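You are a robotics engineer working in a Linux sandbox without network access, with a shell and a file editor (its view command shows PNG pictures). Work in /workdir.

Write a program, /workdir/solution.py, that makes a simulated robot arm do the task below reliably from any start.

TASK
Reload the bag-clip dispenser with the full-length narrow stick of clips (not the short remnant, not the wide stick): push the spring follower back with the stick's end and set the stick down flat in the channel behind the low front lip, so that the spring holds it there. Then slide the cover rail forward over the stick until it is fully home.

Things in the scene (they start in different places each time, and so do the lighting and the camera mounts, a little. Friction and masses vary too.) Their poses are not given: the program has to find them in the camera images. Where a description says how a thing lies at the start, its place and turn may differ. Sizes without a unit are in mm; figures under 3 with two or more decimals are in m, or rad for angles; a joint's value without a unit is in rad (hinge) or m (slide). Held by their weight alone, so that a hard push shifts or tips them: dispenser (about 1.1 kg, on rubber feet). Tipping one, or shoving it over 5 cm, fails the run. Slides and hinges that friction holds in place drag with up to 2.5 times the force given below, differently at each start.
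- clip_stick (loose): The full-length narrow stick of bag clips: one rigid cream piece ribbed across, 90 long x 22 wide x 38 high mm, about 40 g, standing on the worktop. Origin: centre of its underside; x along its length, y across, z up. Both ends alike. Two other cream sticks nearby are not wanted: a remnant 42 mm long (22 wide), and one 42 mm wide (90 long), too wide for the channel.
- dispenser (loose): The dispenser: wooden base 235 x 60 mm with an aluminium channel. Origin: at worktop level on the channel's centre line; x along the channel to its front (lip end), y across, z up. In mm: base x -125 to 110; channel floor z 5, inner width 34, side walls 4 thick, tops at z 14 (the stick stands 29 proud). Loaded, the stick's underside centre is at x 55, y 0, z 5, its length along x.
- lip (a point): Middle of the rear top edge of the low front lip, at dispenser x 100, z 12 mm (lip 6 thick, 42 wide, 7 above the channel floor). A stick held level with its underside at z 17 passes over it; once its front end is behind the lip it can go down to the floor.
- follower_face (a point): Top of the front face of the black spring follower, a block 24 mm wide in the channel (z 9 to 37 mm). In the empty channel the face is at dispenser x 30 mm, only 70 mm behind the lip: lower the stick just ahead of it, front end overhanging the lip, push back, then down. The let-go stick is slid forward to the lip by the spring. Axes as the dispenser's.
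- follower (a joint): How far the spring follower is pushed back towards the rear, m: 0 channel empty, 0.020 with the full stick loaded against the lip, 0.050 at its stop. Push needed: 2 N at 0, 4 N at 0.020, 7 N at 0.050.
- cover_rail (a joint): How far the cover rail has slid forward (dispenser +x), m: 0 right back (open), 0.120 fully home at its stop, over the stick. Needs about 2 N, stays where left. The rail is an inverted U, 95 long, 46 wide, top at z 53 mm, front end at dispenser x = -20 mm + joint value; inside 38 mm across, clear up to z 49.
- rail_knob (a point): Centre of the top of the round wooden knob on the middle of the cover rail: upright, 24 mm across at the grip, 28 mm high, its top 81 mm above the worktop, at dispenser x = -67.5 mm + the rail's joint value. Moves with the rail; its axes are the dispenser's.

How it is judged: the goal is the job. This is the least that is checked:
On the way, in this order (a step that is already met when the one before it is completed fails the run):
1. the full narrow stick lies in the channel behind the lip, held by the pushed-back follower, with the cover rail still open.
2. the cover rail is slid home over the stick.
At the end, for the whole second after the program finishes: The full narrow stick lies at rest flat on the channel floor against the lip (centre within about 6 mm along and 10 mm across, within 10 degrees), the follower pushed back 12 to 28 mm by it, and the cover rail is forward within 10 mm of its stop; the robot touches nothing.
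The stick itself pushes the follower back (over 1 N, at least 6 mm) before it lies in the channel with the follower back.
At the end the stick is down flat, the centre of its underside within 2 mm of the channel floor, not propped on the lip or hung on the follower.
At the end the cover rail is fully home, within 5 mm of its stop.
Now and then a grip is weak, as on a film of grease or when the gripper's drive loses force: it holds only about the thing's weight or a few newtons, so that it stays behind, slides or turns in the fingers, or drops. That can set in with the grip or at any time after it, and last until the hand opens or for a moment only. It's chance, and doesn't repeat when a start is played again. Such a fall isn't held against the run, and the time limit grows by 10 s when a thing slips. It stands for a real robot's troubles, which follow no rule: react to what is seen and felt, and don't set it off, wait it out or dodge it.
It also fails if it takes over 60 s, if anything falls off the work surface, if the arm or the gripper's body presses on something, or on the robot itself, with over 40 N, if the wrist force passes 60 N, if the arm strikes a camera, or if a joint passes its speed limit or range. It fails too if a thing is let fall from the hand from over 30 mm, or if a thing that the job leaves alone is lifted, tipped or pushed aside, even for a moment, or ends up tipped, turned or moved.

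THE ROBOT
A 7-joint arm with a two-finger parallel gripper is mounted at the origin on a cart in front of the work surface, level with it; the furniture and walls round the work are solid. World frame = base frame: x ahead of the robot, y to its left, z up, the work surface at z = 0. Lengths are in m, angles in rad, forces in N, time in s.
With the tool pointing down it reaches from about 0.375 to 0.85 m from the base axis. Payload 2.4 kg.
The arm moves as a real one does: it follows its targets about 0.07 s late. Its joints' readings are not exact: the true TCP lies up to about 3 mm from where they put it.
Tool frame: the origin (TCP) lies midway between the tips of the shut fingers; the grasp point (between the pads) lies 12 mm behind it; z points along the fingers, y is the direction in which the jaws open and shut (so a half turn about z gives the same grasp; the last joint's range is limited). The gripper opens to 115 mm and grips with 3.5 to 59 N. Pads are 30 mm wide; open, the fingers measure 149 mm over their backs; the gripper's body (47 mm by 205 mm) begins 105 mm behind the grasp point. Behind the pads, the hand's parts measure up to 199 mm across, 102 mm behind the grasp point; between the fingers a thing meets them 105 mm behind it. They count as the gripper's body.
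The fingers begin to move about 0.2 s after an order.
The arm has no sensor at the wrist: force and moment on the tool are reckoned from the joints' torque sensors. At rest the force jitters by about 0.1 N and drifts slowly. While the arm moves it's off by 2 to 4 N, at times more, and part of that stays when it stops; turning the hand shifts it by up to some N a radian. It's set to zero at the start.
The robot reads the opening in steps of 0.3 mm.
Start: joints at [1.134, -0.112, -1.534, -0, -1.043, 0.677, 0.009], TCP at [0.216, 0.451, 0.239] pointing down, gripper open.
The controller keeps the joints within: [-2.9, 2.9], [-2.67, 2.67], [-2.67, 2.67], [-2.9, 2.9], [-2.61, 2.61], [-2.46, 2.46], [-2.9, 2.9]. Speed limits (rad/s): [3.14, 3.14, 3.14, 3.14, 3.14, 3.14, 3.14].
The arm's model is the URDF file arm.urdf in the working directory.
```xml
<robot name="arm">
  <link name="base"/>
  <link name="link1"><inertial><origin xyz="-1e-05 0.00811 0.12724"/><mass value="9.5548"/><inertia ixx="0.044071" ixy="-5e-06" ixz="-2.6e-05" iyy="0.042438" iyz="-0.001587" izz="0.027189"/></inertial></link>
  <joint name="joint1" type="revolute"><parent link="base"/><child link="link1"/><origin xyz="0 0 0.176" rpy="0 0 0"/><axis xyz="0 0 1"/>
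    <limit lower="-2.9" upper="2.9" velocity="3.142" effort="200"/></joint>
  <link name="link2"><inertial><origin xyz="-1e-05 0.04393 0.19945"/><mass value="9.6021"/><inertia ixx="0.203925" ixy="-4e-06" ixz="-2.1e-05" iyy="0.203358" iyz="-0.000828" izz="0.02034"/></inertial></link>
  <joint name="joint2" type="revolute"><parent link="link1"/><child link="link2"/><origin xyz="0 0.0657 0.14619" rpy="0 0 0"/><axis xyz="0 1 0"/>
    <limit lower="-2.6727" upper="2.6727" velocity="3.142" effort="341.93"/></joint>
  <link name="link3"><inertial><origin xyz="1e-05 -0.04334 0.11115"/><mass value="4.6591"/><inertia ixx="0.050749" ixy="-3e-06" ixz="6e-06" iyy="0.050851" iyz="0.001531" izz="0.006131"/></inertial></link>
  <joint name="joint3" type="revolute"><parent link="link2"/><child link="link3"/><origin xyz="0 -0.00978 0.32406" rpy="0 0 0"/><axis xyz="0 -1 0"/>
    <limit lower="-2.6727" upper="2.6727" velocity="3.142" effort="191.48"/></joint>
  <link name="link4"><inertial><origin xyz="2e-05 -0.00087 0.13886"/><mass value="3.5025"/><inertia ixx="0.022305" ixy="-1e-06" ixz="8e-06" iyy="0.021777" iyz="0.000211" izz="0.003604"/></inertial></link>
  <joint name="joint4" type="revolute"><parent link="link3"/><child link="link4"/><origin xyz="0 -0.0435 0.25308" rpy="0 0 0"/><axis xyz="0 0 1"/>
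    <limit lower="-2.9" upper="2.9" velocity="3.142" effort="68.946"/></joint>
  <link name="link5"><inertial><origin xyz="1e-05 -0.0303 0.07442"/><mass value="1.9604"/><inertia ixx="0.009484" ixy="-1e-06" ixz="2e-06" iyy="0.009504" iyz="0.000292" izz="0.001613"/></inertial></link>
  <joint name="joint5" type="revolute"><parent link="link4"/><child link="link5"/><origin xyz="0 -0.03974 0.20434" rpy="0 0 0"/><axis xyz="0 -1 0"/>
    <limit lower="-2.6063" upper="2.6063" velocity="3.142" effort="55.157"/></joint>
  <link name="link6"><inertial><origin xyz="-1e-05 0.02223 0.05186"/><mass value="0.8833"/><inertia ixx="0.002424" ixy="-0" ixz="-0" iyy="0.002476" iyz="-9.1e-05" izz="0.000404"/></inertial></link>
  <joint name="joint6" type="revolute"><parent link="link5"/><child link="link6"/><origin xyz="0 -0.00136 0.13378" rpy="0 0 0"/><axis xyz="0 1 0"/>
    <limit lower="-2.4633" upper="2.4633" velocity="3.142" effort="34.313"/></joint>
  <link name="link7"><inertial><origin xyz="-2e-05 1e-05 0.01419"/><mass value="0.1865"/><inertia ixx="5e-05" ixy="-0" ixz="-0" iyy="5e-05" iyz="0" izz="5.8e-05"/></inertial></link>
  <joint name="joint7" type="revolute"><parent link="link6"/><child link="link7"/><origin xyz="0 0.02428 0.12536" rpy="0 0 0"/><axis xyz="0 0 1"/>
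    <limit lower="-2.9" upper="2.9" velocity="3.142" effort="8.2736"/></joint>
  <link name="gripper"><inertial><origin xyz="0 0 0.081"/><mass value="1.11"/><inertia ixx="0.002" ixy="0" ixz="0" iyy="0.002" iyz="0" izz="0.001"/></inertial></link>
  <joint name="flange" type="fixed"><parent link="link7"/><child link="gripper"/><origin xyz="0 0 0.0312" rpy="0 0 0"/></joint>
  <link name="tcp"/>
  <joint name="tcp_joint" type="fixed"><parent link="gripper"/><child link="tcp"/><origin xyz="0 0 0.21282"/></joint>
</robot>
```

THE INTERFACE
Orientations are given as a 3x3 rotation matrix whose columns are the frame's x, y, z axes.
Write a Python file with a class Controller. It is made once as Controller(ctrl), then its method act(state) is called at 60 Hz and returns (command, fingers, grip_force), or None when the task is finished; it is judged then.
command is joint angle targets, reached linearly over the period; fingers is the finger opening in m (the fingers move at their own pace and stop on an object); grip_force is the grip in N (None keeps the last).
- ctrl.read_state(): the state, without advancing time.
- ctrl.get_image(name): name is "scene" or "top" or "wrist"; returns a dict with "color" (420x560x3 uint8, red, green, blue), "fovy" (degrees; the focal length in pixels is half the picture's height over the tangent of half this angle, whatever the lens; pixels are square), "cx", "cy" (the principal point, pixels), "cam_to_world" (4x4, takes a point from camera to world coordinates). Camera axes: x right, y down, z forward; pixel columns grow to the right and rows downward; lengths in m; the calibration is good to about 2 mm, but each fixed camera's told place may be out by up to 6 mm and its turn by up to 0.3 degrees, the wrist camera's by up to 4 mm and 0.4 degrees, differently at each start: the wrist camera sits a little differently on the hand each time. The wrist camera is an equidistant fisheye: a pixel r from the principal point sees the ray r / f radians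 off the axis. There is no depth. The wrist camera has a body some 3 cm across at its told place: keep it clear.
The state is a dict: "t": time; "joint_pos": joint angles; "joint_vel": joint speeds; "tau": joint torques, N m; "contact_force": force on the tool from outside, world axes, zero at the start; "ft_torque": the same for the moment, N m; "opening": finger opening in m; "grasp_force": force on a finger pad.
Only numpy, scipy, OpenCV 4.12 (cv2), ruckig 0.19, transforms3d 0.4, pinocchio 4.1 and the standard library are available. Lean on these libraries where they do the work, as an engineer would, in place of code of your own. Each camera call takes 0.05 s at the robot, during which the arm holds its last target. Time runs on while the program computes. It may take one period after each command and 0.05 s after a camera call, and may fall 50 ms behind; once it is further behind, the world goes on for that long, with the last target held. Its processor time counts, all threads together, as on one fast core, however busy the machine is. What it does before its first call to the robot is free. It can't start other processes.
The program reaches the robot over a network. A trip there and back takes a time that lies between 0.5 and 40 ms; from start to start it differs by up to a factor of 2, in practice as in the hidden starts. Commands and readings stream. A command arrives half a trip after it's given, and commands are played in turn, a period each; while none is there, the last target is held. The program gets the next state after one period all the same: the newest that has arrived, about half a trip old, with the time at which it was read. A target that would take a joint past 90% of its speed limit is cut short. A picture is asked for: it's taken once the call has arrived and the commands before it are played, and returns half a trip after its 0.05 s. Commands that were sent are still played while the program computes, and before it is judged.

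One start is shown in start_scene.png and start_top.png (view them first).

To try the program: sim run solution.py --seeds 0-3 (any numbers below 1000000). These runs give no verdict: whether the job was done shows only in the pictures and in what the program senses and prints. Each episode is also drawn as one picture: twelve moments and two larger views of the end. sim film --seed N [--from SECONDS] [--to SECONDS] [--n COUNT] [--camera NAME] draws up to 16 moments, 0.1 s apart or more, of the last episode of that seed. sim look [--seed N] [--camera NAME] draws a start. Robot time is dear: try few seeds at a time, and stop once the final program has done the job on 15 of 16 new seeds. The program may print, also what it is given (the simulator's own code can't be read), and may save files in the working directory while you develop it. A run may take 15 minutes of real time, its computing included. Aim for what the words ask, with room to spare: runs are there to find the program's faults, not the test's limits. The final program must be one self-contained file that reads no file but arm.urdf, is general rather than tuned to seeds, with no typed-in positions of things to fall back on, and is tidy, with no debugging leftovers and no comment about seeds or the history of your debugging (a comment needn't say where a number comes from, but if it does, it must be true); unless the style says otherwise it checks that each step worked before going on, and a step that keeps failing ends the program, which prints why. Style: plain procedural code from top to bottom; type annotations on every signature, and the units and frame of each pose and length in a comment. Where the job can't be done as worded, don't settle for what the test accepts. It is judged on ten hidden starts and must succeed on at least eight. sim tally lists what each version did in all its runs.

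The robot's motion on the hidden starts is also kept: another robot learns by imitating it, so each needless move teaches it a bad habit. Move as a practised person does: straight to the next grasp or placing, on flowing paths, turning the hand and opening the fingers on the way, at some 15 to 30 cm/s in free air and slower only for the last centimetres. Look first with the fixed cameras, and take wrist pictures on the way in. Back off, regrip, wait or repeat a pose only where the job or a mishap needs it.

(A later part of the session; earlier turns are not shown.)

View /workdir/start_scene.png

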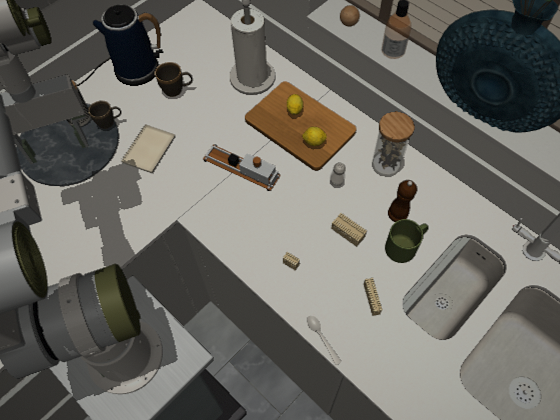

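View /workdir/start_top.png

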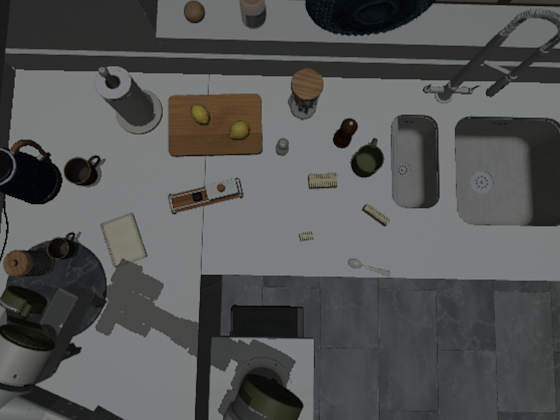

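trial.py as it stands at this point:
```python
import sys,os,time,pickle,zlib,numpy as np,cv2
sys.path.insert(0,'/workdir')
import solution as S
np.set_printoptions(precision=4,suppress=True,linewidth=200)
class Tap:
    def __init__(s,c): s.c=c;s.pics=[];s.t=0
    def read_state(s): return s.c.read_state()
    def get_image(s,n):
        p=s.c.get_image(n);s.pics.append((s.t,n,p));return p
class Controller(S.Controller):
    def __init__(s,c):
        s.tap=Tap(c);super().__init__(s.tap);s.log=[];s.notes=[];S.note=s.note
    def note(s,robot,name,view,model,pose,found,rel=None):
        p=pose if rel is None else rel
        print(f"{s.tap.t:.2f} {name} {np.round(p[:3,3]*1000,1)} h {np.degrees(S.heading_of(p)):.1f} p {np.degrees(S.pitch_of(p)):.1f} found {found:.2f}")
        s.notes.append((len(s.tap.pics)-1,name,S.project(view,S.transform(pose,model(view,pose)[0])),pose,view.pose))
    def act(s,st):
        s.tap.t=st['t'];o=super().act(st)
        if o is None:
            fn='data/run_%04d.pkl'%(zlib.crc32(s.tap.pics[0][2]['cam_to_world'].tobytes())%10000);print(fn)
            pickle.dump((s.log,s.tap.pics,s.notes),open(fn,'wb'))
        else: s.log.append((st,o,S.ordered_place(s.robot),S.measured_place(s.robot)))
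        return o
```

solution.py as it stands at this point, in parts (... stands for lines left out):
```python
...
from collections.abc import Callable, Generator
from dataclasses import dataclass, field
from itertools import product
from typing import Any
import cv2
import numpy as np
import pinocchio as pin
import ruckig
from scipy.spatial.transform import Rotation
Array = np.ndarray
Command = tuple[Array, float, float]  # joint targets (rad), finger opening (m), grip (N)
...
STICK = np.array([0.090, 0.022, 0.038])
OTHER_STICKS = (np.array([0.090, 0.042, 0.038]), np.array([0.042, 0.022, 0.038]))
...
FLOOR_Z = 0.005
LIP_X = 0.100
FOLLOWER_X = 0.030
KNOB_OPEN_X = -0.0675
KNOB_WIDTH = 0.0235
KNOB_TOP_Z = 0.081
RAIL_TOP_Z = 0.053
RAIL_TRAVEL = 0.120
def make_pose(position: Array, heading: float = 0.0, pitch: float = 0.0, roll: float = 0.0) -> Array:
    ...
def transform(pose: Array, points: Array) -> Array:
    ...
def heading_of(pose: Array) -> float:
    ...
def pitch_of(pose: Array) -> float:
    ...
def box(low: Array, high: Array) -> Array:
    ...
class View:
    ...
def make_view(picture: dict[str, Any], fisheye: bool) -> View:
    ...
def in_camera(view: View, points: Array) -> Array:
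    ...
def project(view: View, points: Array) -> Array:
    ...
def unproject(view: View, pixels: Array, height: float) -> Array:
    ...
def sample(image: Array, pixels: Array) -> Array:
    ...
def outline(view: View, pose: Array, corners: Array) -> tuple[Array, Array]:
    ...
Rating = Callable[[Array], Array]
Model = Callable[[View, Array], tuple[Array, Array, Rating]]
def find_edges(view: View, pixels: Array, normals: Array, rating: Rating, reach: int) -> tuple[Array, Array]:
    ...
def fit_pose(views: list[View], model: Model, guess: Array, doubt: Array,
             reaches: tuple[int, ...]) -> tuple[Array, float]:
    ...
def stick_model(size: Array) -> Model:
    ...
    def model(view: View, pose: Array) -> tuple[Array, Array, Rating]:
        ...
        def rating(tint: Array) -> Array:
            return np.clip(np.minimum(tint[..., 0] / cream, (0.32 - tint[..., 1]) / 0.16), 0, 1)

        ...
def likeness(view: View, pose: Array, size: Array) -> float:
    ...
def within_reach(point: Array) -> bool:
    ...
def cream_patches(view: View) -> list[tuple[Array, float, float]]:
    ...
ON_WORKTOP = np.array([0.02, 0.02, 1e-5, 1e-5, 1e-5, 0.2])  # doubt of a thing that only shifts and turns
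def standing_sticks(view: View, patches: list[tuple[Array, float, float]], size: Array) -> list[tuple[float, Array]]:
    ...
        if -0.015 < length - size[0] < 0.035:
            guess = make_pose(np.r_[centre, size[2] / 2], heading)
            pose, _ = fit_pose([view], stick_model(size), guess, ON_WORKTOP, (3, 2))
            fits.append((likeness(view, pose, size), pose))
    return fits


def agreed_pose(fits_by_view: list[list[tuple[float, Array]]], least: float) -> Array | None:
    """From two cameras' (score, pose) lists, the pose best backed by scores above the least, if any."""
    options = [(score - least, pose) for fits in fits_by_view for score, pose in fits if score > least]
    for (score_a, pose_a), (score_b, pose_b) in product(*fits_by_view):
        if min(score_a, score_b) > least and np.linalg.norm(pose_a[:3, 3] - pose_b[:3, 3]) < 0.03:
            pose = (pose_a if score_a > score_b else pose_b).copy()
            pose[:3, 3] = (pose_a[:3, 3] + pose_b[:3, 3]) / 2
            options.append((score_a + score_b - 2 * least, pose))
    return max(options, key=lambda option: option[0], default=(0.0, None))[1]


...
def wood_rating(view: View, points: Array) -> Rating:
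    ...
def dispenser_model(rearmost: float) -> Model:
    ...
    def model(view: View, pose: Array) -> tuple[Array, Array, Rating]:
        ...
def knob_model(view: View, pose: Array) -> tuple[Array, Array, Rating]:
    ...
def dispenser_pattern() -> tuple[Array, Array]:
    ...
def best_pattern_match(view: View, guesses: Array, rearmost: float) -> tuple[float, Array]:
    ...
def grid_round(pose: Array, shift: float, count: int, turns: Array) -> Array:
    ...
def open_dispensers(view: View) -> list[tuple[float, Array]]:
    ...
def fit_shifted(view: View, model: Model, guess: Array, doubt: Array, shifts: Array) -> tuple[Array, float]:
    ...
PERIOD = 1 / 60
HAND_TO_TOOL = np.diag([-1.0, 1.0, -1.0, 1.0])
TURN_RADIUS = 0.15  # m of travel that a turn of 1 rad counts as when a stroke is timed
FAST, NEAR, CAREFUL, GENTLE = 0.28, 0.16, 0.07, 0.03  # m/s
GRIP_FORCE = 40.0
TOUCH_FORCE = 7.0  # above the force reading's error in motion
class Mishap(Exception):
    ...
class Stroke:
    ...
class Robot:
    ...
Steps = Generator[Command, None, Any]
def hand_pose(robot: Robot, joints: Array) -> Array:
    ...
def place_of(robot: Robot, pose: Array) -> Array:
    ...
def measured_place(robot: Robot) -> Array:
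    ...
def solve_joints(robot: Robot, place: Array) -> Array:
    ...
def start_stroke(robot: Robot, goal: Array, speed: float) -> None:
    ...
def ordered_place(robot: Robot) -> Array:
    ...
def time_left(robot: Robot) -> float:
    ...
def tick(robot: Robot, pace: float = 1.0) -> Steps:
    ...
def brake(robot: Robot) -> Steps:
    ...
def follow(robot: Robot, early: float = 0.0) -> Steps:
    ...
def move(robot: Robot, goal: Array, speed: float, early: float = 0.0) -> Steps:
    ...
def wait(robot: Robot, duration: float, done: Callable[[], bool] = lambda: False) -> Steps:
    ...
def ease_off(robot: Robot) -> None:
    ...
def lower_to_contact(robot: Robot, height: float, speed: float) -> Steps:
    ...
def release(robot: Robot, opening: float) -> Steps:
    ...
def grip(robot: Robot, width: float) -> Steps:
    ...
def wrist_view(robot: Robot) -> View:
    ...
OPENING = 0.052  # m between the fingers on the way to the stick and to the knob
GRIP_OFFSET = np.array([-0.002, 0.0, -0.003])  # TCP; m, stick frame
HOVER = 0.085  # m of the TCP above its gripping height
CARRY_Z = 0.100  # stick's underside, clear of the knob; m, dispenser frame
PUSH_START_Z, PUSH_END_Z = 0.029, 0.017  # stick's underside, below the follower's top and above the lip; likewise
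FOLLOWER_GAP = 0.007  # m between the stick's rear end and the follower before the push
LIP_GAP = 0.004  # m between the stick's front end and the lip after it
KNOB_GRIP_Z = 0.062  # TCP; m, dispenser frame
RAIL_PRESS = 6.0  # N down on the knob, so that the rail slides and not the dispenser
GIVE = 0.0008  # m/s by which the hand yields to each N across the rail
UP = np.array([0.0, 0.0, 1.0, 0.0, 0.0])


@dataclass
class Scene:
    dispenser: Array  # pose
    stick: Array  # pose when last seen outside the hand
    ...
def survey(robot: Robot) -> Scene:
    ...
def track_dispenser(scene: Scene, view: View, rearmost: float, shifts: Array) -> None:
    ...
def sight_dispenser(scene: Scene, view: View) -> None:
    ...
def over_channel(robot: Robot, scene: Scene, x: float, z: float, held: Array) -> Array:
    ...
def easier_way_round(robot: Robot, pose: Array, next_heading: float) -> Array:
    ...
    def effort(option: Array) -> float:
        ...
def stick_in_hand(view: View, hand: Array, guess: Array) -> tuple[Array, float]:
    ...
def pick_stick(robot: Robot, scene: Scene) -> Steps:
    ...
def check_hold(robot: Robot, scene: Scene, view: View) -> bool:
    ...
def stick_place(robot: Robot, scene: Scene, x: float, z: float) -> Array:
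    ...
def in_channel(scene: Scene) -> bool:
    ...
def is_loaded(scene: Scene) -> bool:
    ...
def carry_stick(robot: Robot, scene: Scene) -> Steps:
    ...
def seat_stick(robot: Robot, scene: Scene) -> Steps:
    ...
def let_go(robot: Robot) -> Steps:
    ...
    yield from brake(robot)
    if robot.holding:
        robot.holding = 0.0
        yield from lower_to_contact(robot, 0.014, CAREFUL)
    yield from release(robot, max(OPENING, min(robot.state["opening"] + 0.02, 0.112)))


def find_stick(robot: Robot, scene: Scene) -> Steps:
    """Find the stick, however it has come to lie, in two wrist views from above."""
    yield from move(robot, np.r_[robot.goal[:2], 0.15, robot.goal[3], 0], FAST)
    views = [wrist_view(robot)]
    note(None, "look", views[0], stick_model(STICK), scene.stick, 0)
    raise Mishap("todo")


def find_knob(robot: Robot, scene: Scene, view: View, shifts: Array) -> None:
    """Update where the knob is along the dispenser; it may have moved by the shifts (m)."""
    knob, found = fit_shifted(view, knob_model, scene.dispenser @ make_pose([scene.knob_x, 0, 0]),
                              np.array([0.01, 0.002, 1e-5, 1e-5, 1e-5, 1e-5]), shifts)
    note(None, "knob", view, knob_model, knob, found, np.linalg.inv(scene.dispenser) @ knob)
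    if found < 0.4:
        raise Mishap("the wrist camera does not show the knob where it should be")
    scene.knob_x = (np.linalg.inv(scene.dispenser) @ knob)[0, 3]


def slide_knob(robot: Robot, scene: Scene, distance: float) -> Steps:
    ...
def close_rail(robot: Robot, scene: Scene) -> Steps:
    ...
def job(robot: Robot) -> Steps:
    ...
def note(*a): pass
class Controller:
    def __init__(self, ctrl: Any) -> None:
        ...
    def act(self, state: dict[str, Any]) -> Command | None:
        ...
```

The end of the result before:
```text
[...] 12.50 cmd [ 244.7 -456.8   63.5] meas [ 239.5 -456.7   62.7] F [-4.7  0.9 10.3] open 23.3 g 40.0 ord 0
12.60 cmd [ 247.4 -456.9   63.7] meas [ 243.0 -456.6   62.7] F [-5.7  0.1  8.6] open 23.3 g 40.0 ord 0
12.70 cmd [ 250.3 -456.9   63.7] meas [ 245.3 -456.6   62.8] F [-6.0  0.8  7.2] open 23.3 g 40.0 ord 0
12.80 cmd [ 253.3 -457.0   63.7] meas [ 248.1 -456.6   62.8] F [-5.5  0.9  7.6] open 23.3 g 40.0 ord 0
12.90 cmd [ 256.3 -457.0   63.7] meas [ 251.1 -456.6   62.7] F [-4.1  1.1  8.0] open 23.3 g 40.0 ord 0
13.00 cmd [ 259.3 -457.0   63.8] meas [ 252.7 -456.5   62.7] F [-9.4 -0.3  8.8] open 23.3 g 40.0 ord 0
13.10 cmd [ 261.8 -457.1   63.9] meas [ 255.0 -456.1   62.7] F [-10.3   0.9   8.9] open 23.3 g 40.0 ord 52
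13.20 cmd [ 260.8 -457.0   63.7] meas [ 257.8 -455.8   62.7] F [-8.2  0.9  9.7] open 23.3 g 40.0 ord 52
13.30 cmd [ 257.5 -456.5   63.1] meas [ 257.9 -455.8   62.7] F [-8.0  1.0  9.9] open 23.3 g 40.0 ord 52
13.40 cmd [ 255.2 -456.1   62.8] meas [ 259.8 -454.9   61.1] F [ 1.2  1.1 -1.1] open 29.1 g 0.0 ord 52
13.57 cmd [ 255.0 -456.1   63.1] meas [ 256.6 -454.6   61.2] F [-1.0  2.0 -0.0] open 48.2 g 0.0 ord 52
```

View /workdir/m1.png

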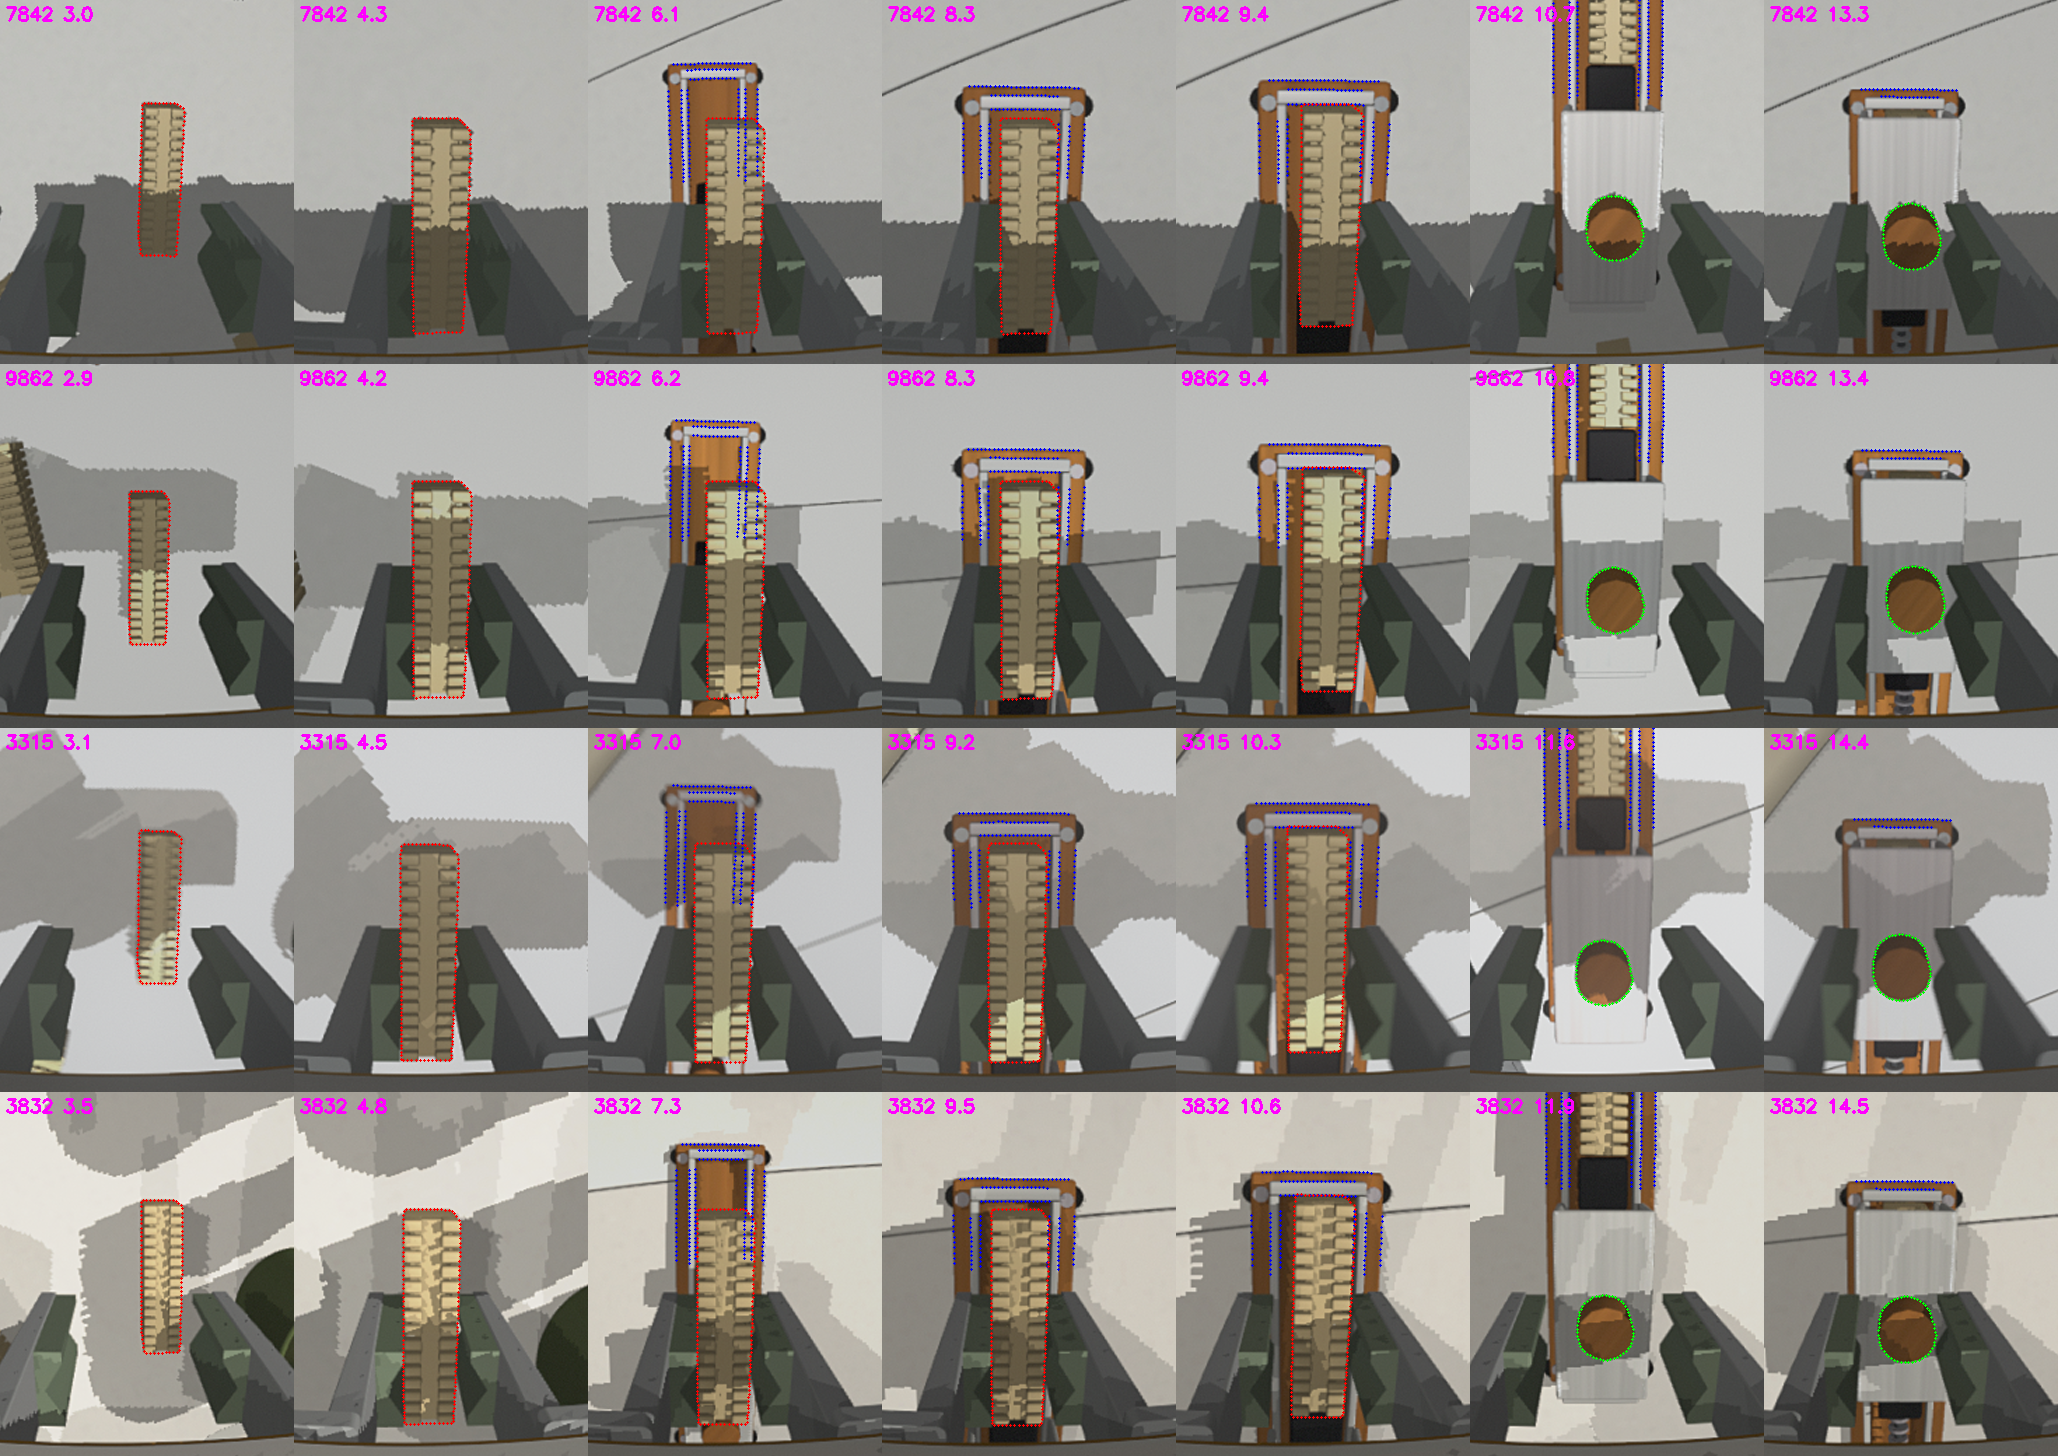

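```bash
cd /workdir; python - <<'E'
def rep(a,b):
    global s
    assert s.count(a)==1,a
    s=s.replace(a,b)
s=open('p1.py').read()
rep("""            return np.clip(np.minimum(tint[..., 0] / cream, (0.32 - tint[..., 1]) / 0.16), 0, 1)
""","""            paler_than_wood = np.minimum((0.32 - tint[..., 1]) / 0.16, (1.0 - tint[..., 0]) / 0.3)
            return np.clip(np.minimum(tint[..., 0] / cream, paler_than_wood), 0, 1)
""")
rep('''def agreed_pose(''','''def fallen_stick(views: list[View], avoid: list[Array]) -> tuple[float, Array]:
    """Likeness and pose of the narrow stick, lying any way, in the last view or in all of them.

    Patches at the poses to avoid are passed over. Which of its long narrow faces is the top is left open.
    """
    eye, fits = views[-1].pose[:3, 3], [(0.0, np.eye(4))]
    doubt = np.array([0.02, 0.02, 0.02, 0.4, 0.3, 0.3]) if len(views) > 1 else np.array([0.01] * 3 + [0.05] * 3)
    for centre, heading, length in cream_patches(views[-1]):
        if any(np.linalg.norm(centre - pose[:2, 3]) < 0.025 for pose in avoid):
            continue
        # Height of the centre (m), extra heading, pitch and roll (rad): upright, on its side or on its end.
        lies = [(STICK[2] / 2, 0, 0, 0), (STICK[1] / 2, 0, 0, np.pi / 2)] if length > 0.07 else []
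        lies += [(STICK[0] / 2, turn, np.pi / 2, 0) for turn in (0, np.pi / 2) if length < 0.09]
        for (height, turn, pitch, roll), support in product(lies, (0.0, 0.014, RAIL_TOP_Z)):
            ray = np.r_[centre, STICK[2] / 2] - eye
            guess = make_pose(eye + ray * (support + height - eye[2]) / ray[2], heading + turn, pitch, roll)
            if likeness(views[-1], guess, STICK) > 0.5:
                pose, _ = fit_pose(views, stick_model(STICK), guess, doubt, (16, 10, 6, 3, 2)[-2 * len(views) - 1:])
                fits.append((min(likeness(view, pose, STICK) for view in views), pose))
    return max(fits, key=lambda fit: fit[0])


def agreed_pose(''')
open('p1.py','w').write(s)

s=open('p3.py').read()
a=s.index("def find_stick");b=s.index("def find_knob")
s=s[:a]+'''def settled(scene: Scene, stick: Array) -> Array:
    """A measured stick pose, squared up to the worktop if it lies flat on it."""
    axis = np.argmax(np.abs(stick[2, :3]))
    x, y, _ = transform(np.linalg.inv(scene.dispenser), stick[:3, 3])
    on_dispenser = -0.13 < x < 0.115 and abs(y) < 0.035
    if on_dispenser or abs(stick[2, axis]) < 0.99 or stick[2, 3] > STICK[axis] / 2 + 0.008:
        return stick
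    turn, _ = Rotation.align_vectors([0, 0, np.sign(stick[2, axis])], stick[:3, axis])
    flat = make_pose(np.r_[stick[:2, 3], STICK[axis] / 2])
    flat[:3, :3] = turn.as_matrix() @ stick[:3, :3]
    return flat


def spot_stick(robot: Robot, scene: Scene) -> tuple[View, Array | None]:
    """A wrist view, and the stick's rough pose from the first camera that shows it."""
    view = wrist_view(robot)
    score, stick = fallen_stick([view], scene.other_sticks)
    for name in ("scene", "top"):
        if score < 0.75:
            score, stick = fallen_stick([make_view(robot.ctrl.get_image(name), fisheye=False)], scene.other_sticks)
    return view, stick if score >= 0.75 else None


def find_stick(robot: Robot, scene: Scene) -> Steps:
    """Find the stick, however it has come to lie, and measure its pose in two wrist views."""
    heading = robot.goal[3]
    forward, side, _ = make_pose(np.zeros(3), heading)[:3, :3].T
    yield from move(robot, np.r_[robot.goal[:2], LOOKOUT_Z, heading, 0], FAST, early=0.3)
    yield from move(robot, robot.goal - np.r_[0.05 * forward, 0, 0], FAST)
    first, stick = spot_stick(robot, scene)
    if stick is None:
        yield from move(robot, np.r_[hand_pose(robot, robot.posture)[:3, 3], heading, 0], FAST)
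        first, stick = spot_stick(robot, scene)
    if stick is None:
        raise Mishap("no camera shows the stick")
    away = side * np.copysign(0.05, (stick[:3, 3] - robot.goal[:3]) @ side)
    viewpoint = np.r_[(stick[:3, 3] - 0.045 * forward)[:2], max(0.125, stick[2, 3] + 0.08), heading, 0]
    if likeness(first, stick, STICK) < 0.85:
        yield from move(robot, viewpoint - np.r_[away, 0, 0], FAST)
        first = wrist_view(robot)
    yield from move(robot, viewpoint + np.r_[away, 0, 0], FAST)
    views = [first, wrist_view(robot)]
    score, stick = fallen_stick(views, scene.other_sticks)
    note(None, "fallen", views[1], stick_model(STICK), stick, score)
    print(stick[2, :3], score)
    if score < 0.75:
        raise Mishap("the wrist camera cannot make out how the stick lies")
    scene.stick = settled(scene, stick)


def turn_stick_over(robot: Robot, scene: Scene) -> Steps:
    """Give a fallen stick a quarter turn towards upright: grip it leaning one way, set it down leaning the other."""
    axes, centre = scene.stick[:3, :3], scene.stick[:3, 3]
    rising = axes[:, 2] if abs(axes[2, 2]) < 0.75 else axes[:, 1]  # the side that will come to be on top
    rising = rising * [1, 1, 0] / np.linalg.norm(rising[:2])
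    width = STICK[np.argmax(np.abs(np.cross(rising, [0, 0, 1]) @ axes))]
    height, next_height = STICK[np.argmax(np.abs(axes[2]))] / 2, STICK[np.argmax(np.abs(rising @ axes))] / 2
    lean = np.copysign(np.pi / 4, rising[:2] @ centre[:2])
    tips = centre + rising * (LEANING_TIP_Z - next_height) + [0, 0, LEANING_TIP_Z - height]
    pick = place_of(robot, make_pose(tips, np.arctan2(*(rising * lean)[1::-1]), lean))
    spot = centre if centre[2] < height + 0.002 else scene.clear_spot[:3, 3]
    put = np.r_[spot[:2] - (rising * (height - LEANING_TIP_Z))[:2] * -1, LEANING_TIP_Z, pick[3], -lean]
    robot.fingers = min(width + 0.03, 0.114)
    yield from move(robot, pick + HOVER * UP, FAST, early=0.1)
    yield from move(robot, pick, CAREFUL, early=0.15)
    yield from grip(robot, width)
    clear_z = 0.05 if spot is centre else CARRY_Z + 0.03
    yield from move(robot, np.r_[pick[:2], clear_z, pick[3:]], NEAR, early=0.25)
    yield from move(robot, np.r_[put[:2], clear_z, put[3:]], NEAR, early=0.15)
    yield from move(robot, put + 0.012 * UP, NEAR)
    yield from lower_to_contact(robot, LEANING_TIP_Z - 0.003, GENTLE)
    yield from release(robot, min(width + 0.03, 0.114))
    yield from move(robot, robot.goal + 0.06 * UP, NEAR, early=0.25)
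    turn = make_pose(put[:3], *put[3:]) @ np.linalg.inv(make_pose(pick[:3], *pick[3:]))
    scene.stick = settled(scene, turn @ scene.stick)


'''+s[b:]
rep("UP = np.array(","LOOKOUT_Z = 0.16  # TCP when looking for a lost stick; m, world\nLEANING_TIP_Z = 0.015  # m of the TCP above what a fallen stick lies on, with the hand leaning\nUP = np.array(")
rep("spot[:2] - (rising * (height - LEANING_TIP_Z))[:2] * -1","spot[:2] + rising[:2] * (height - LEANING_TIP_Z)")
open('p3.py','w').write(s)
E
cat p1.py p2.py p3.py > solution.py
cat > t5.py <<'E'
from solution import *
np.set_printoptions(precision=2,suppress=True)
m=pin.buildModelFromUrdf('arm.urdf');q0=np.array([1.134,-0.112,-1.534,0,-1.043,0.677,0.009])
lo=np.full(7,9.);hi=-lo;worst=0;vm=0
for x,y in product((.4,.55,.68),(-.35,0,.25)):
  for dh in (-1.5,-.7,0,.7,1.5):
   for sg in(1,-1):
    r=Robot(None,m,m.createData());r.joints=r.posture=q0;r.state=dict(opening=1,joint_pos=q0,contact_force=np.zeros(3));r.goal=measured_place(r)
    h=np.arctan2(y,x)+dh;prev=q0;e=0;v=0
    for g in ([x,y,.1,h,0],[x,y,.015,h,sg*.785],[x,y,.015,h,-sg*.785],[x,y,.1,h,0]):
        for q,_,_ in move(r,np.array(g),FAST):
            v=max(v,np.abs(q-prev).max()*60);prev=q;lo=np.minimum(lo,q);hi=np.maximum(hi,q)
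            P=ordered_place(r);e=max(e,np.abs(hand_pose(r,q)-make_pose(P[:3],*P[3:])).max())
    if e>.002 or v>2.3: print(x,y,dh,sg,e,v,q)
print(lo,hi)
E
python t5.py
cat > exp.py <<'E'
import sys;sys.path.insert(0,'/workdir')
from trial import *
import trial
def job(robot):
    robot.joints = robot.posture = np.array(robot.state["joint_pos"])
    robot.goal, robot.fingers = S.measured_place(robot), robot.state["opening"]
    scene=S.survey(robot)
    yield from S.move(robot,np.r_[scene.stick[:2,3],.16,1.,0],S.FAST)
    try:
      for i in range(3):
        known=scene.stick
        yield from S.find_stick(robot,scene)
        if scene.stick[:3,2]@known[:3,2]<0: scene.stick=scene.stick@S.make_pose(np.zeros(3),0,0,np.pi)
        print('known',known[:3,2:].T,'seen',scene.stick[:3,2:].T)
        if i<2:
            if i==1: scene.stick=scene.stick@S.make_pose(np.zeros(3),0,0,np.pi)
            yield from S.turn_stick_over(robot,scene)
    except S.Mishap as m: print(m)
S.job=job
E
```

```text
0.4 -0.35 -0.7 1 1.2262089676973176e-09 3.2211060177748774 [-0.71  0.04 -1.66 -0.   -0.93  0.51  0.71]
0.4 -0.35 -0.7 -1 1.2170122132282302e-09 3.2335683237762636 [-0.71  0.04 -1.67  0.   -0.92  0.52  0.71]
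0.4 -0.35 0 1 0.01200340511839261 2.3034342667005525 [-0.71  0.04 -1.66 -0.   -0.93  0.51  0.01]
0.4 -0.35 0 -1 0.011109442204332791 2.3231912154366086 [-0.71  0.03 -1.67  0.   -0.91  0.53  0.01]
0.4 -0.35 0.7 1 1.2108550273559615e-09 3.130748338005085 [-0.71  0.04 -1.66  0.   -0.93  0.51 -0.69]
0.4 -0.35 0.7 -1 1.187280107561861e-09 3.142237504265455 [-0.71  0.04 -1.67 -0.   -0.92  0.52 -0.69]
0.4 0 -1.5 1 1.1365906549265503e-09 2.8013196584301703 [ 0.01 -0.34 -1.99 -0.   -1.09  0.4   1.51]
0.4 0 -1.5 -1 1.1446737446796362e-09 2.8017411186593932 [ 0.01 -0.34 -1.99  0.   -1.09  0.41  1.51]
0.4 0 -0.7 1 0.01342998077260471 3.4760691588391124 [ 0.01 -0.32 -1.97 -0.   -1.15  0.35  0.71]
0.4 0 -0.7 -1 0.01709974577013132 3.566334626367609 [ 0.01 -0.34 -1.98  0.   -1.1   0.39  0.71]
0.4 0 0 1 0.552141559422747 19.18825450569323 [ 0.01 -2.64 -2.64 -0.   -0.68  2.    0.01]
0.4 0 0 -1 1.986242748527332 344.40000000000003 [ 2.87 -2.14 -1.58 -2.87  2.58 -1.07  0.07]
0.4 0 0.7 1 3.1301073954992376e-09 3.433807955888102 [ 0.01 -0.32 -1.97  0.   -1.13  0.36 -0.69]
0.4 0 0.7 -1 3.3402097199264347e-09 3.4921068929118304 [ 0.01 -0.34 -1.99 -0.   -1.1   0.4  -0.69]
0.4 0 1.5 1 1.130535332016791e-09 2.7972407345937045 [ 0.01 -0.34 -1.99  0.   -1.09  0.41 -1.49]
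0.4 0 1.5 -1 1.1271513167265823e-09 2.7975014907620155 [ 0.01 -0.34 -1.99 -0.   -1.09  0.41 -1.49]
0.4 0.25 -1.5 1 6.636508009805198e-10 2.493371520769281 [ 0.57 -0.13 -1.82 -0.   -0.99  0.46  1.51]
0.4 0.25 -1.5 -1 6.962679321986798e-10 2.4930925641706336 [ 0.57 -0.13 -1.82  0.   -0.99  0.46  1.51]
0.4 0.25 -0.7 1 1.5944178477500515e-09 3.3119384993833023 [ 0.57 -0.12 -1.81 -0.   -1.01  0.44  0.71]
0.4 0.25 -0.7 -1 1.635980573233553e-09 3.3354844297076536 [ 0.57 -0.13 -1.82  0.   -0.99  0.46  0.71]
0.4 0.25 0 1 0.08168284589847681 2.356898063441899 [ 0.57 -0.06 -1.73 -0.   -1.2   0.26  0.01]
0.4 0.25 0 -1 0.08657290366263007 2.141051871006394 [ 0.57 -0.11 -1.79  0.   -1.06  0.4   0.01]
0.4 0.25 0.7 1 1.788457382190245e-09 3.244351732798356 [ 0.57 -0.12 -1.81  0.   -1.01  0.44 -0.69]
0.4 0.25 0.7 -1 1.8307763638425456e-09 3.266527661090981 [ 0.57 -0.13 -1.82 -0.   -0.99  0.46 -0.69]
0.4 0.25 1.5 1 7.30820792771425e-10 2.4873208840922034 [ 0.57 -0.13 -1.82  0.   -0.99  0.46 -1.49]
0.4 0.25 1.5 -1 6.989305800786383e-10 2.4863348665014406 [ 0.57 -0.13 -1.82 -0.   -0.99  0.46 -1.49]
0.55 -0.35 -0.7 1 5.122018476022561e-09 2.982005214484822 [-0.56  0.36 -1.32 -0.   -0.79  0.67  0.71]
0.55 -0.35 -0.7 -1 4.943294551473798e-09 2.999414635968516 [-0.56  0.35 -1.34  0.   -0.75  0.7   0.71]
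0.55 -0.35 0 1 1.7597818272041543e-05 2.882752590946671 [-0.56  0.33 -1.38 -0.   -0.65  0.78  0.01]
0.55 -0.35 0 -1 1.7584724482100356e-05 3.019131373341013 [-0.56  0.3  -1.45  0.   -0.46  0.93  0.01]
0.55 -0.35 0.7 1 6.7174168449923854e-09 2.860205630498487 [-0.56  0.36 -1.32  0.   -0.79  0.67 -0.69]
0.55 -0.35 0.7 -1 6.502850924405834e-09 2.878761563764014 [-0.56  0.35 -1.34  0.   -0.75  0.7  -0.69]
0.55 0 -0.7 1 9.651353050088574e-10 3.1925395828840353 [ 0.01  0.09 -1.61 -0.   -0.91  0.53  0.71]
0.55 0 -0.7 -1 1.025371343388315e-09 3.2043378969950043 [ 0.01  0.09 -1.62  0.   -0.9   0.54  0.71]
0.55 0 0 1 1.6502492230928063e-07 2.364548354597722 [ 0.01  0.08 -1.62 -0.   -0.89  0.55  0.01]
0.55 0 0 -1 2.051912567498354e-07 2.3894814717421653 [ 0.01  0.08 -1.63  0.   -0.88  0.56  0.01]
0.55 0 0.7 1 9.46630995812825e-10 3.094937324794733 [ 0.01  0.09 -1.61  0.   -0.91  0.53 -0.69]
0.55 0 0.7 -1 9.974863157680147e-10 3.1068818404432585 [ 0.01  0.09 -1.62 -0.   -0.9   0.54 -0.69]
0.55 0.25 -0.7 1 1.4242872437009169e-09 3.0933168700813063 [ 0.43  0.23 -1.46 -0.   -0.85  0.6   0.71]
0.55 0.25 -0.7 -1 1.2669283400157383e-09 3.107085026305647 [ 0.43  0.23 -1.47  0.   -0.83  0.61  0.71]
0.55 0.25 0 1 1.702297325323343e-07 2.5863640439329805 [ 0.43  0.23 -1.48 -0.   -0.81  0.63  0.01]
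0.55 0.25 0 -1 2.951941268092284e-07 2.6366313128428853 [ 0.43  0.22 -1.49  0.   -0.79  0.65  0.01]
0.55 0.25 0.7 1 1.2127429060981854e-09 2.981724105568211 [ 0.43  0.23 -1.46  0.   -0.85  0.6  -0.69]
0.55 0.25 0.7 -1 1.0854744880717249e-09 2.993206724915649 [ 0.43  0.23 -1.47 -0.   -0.83  0.61 -0.69]
0.68 -0.35 -0.7 1 0.7377517260665176 138.4202172788166 [-0.47  1.93  1.1   0.   -1.12  1.2   0.71]
0.68 -0.35 -0.7 -1 0.7989328518575318 251.58255008642269 [-0.47  0.61 -1.12  0.   -0.16  1.25  0.71]
0.68 -0.35 0 1 1.9789752801529779 344.40000000000003 [ 2.66 -2.14 -1.11  0.   -0.2  -2.3   2.87]
0.68 -0.35 0 -1 1.991906666284975 344.40000000000003 [ 2.87 -2.64 -2.64 -2.87 -2.58 -2.43  2.87]
0.68 -0.35 0.7 1 0.8458838801033084 169.83492616834113 [-0.47  1.71  0.82  0.   -1.52  0.74 -0.69]
0.68 -0.35 0.7 -1 0.7039906128524762 227.8875146257348 [-0.47  2.13  1.21 -0.   -0.33  1.89 -0.69]
0.68 0 -0.7 1 5.749222353745864e-08 2.9030762220442563 [ 0.01  0.43 -1.24 -0.   -0.73  0.73  0.71]
0.68 0 -0.7 -1 5.8257924595572774e-08 2.9277554513163473 [ 0.01  0.42 -1.28  0.   -0.66  0.79  0.71]
0.68 0 0 1 0.7759620180450428 59.27729785176652 [ 0.01  2.36  1.54  0.   -0.27  2.06  0.01]
0.68 0 0 -1 0.19961060997574198 55.784377085598074 [ 0.01  0.35 -1.45  0.   -0.18  1.16  0.01]
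0.68 0 0.7 1 5.932659774554594e-08 2.7802504217500035 [ 0.01  0.43 -1.24 -0.   -0.73  0.73 -0.69]
0.68 0 0.7 -1 6.022748355594132e-08 2.8021266866711114 [ 0.01  0.41 -1.28  0.   -0.65  0.8  -0.69]
0.68 0.25 -0.7 1 0.0742576159676529 47.52695244936166 [ 0.36  0.53 -1.15 -0.   -0.55  0.91  0.71]
0.68 0.25 -0.7 -1 0.06303646653073769 46.911982469566155 [ 0.36  0.5  -1.25  0.   -0.29  1.11  0.71]
0.68 0.25 0 1 0.8538365145553152 169.57927717627467 [ 0.36  0.52 -1.18 -0.   -0.47  0.97  0.01]
0.68 0.25 0 -1 1.5889902420814193 276.72924494312497 [ 0.36  0.48 -1.3   0.   -0.13  1.23  0.01]
0.68 0.25 0.7 1 0.3633904656022402 52.04529752265876 [ 0.36  0.53 -1.15 -0.   -0.56  0.91 -0.69]
0.68 0.25 0.7 -1 0.12449159971723095 63.55279886366784 [ 0.36  0.5  -1.25  0.   -0.29  1.11 -0.69]
[-2.87 -2.64 -2.64 -2.87 -2.58 -2.43 -2.87] [2.87 2.64 2.64 2.87 2.58 2.43 2.87]
```

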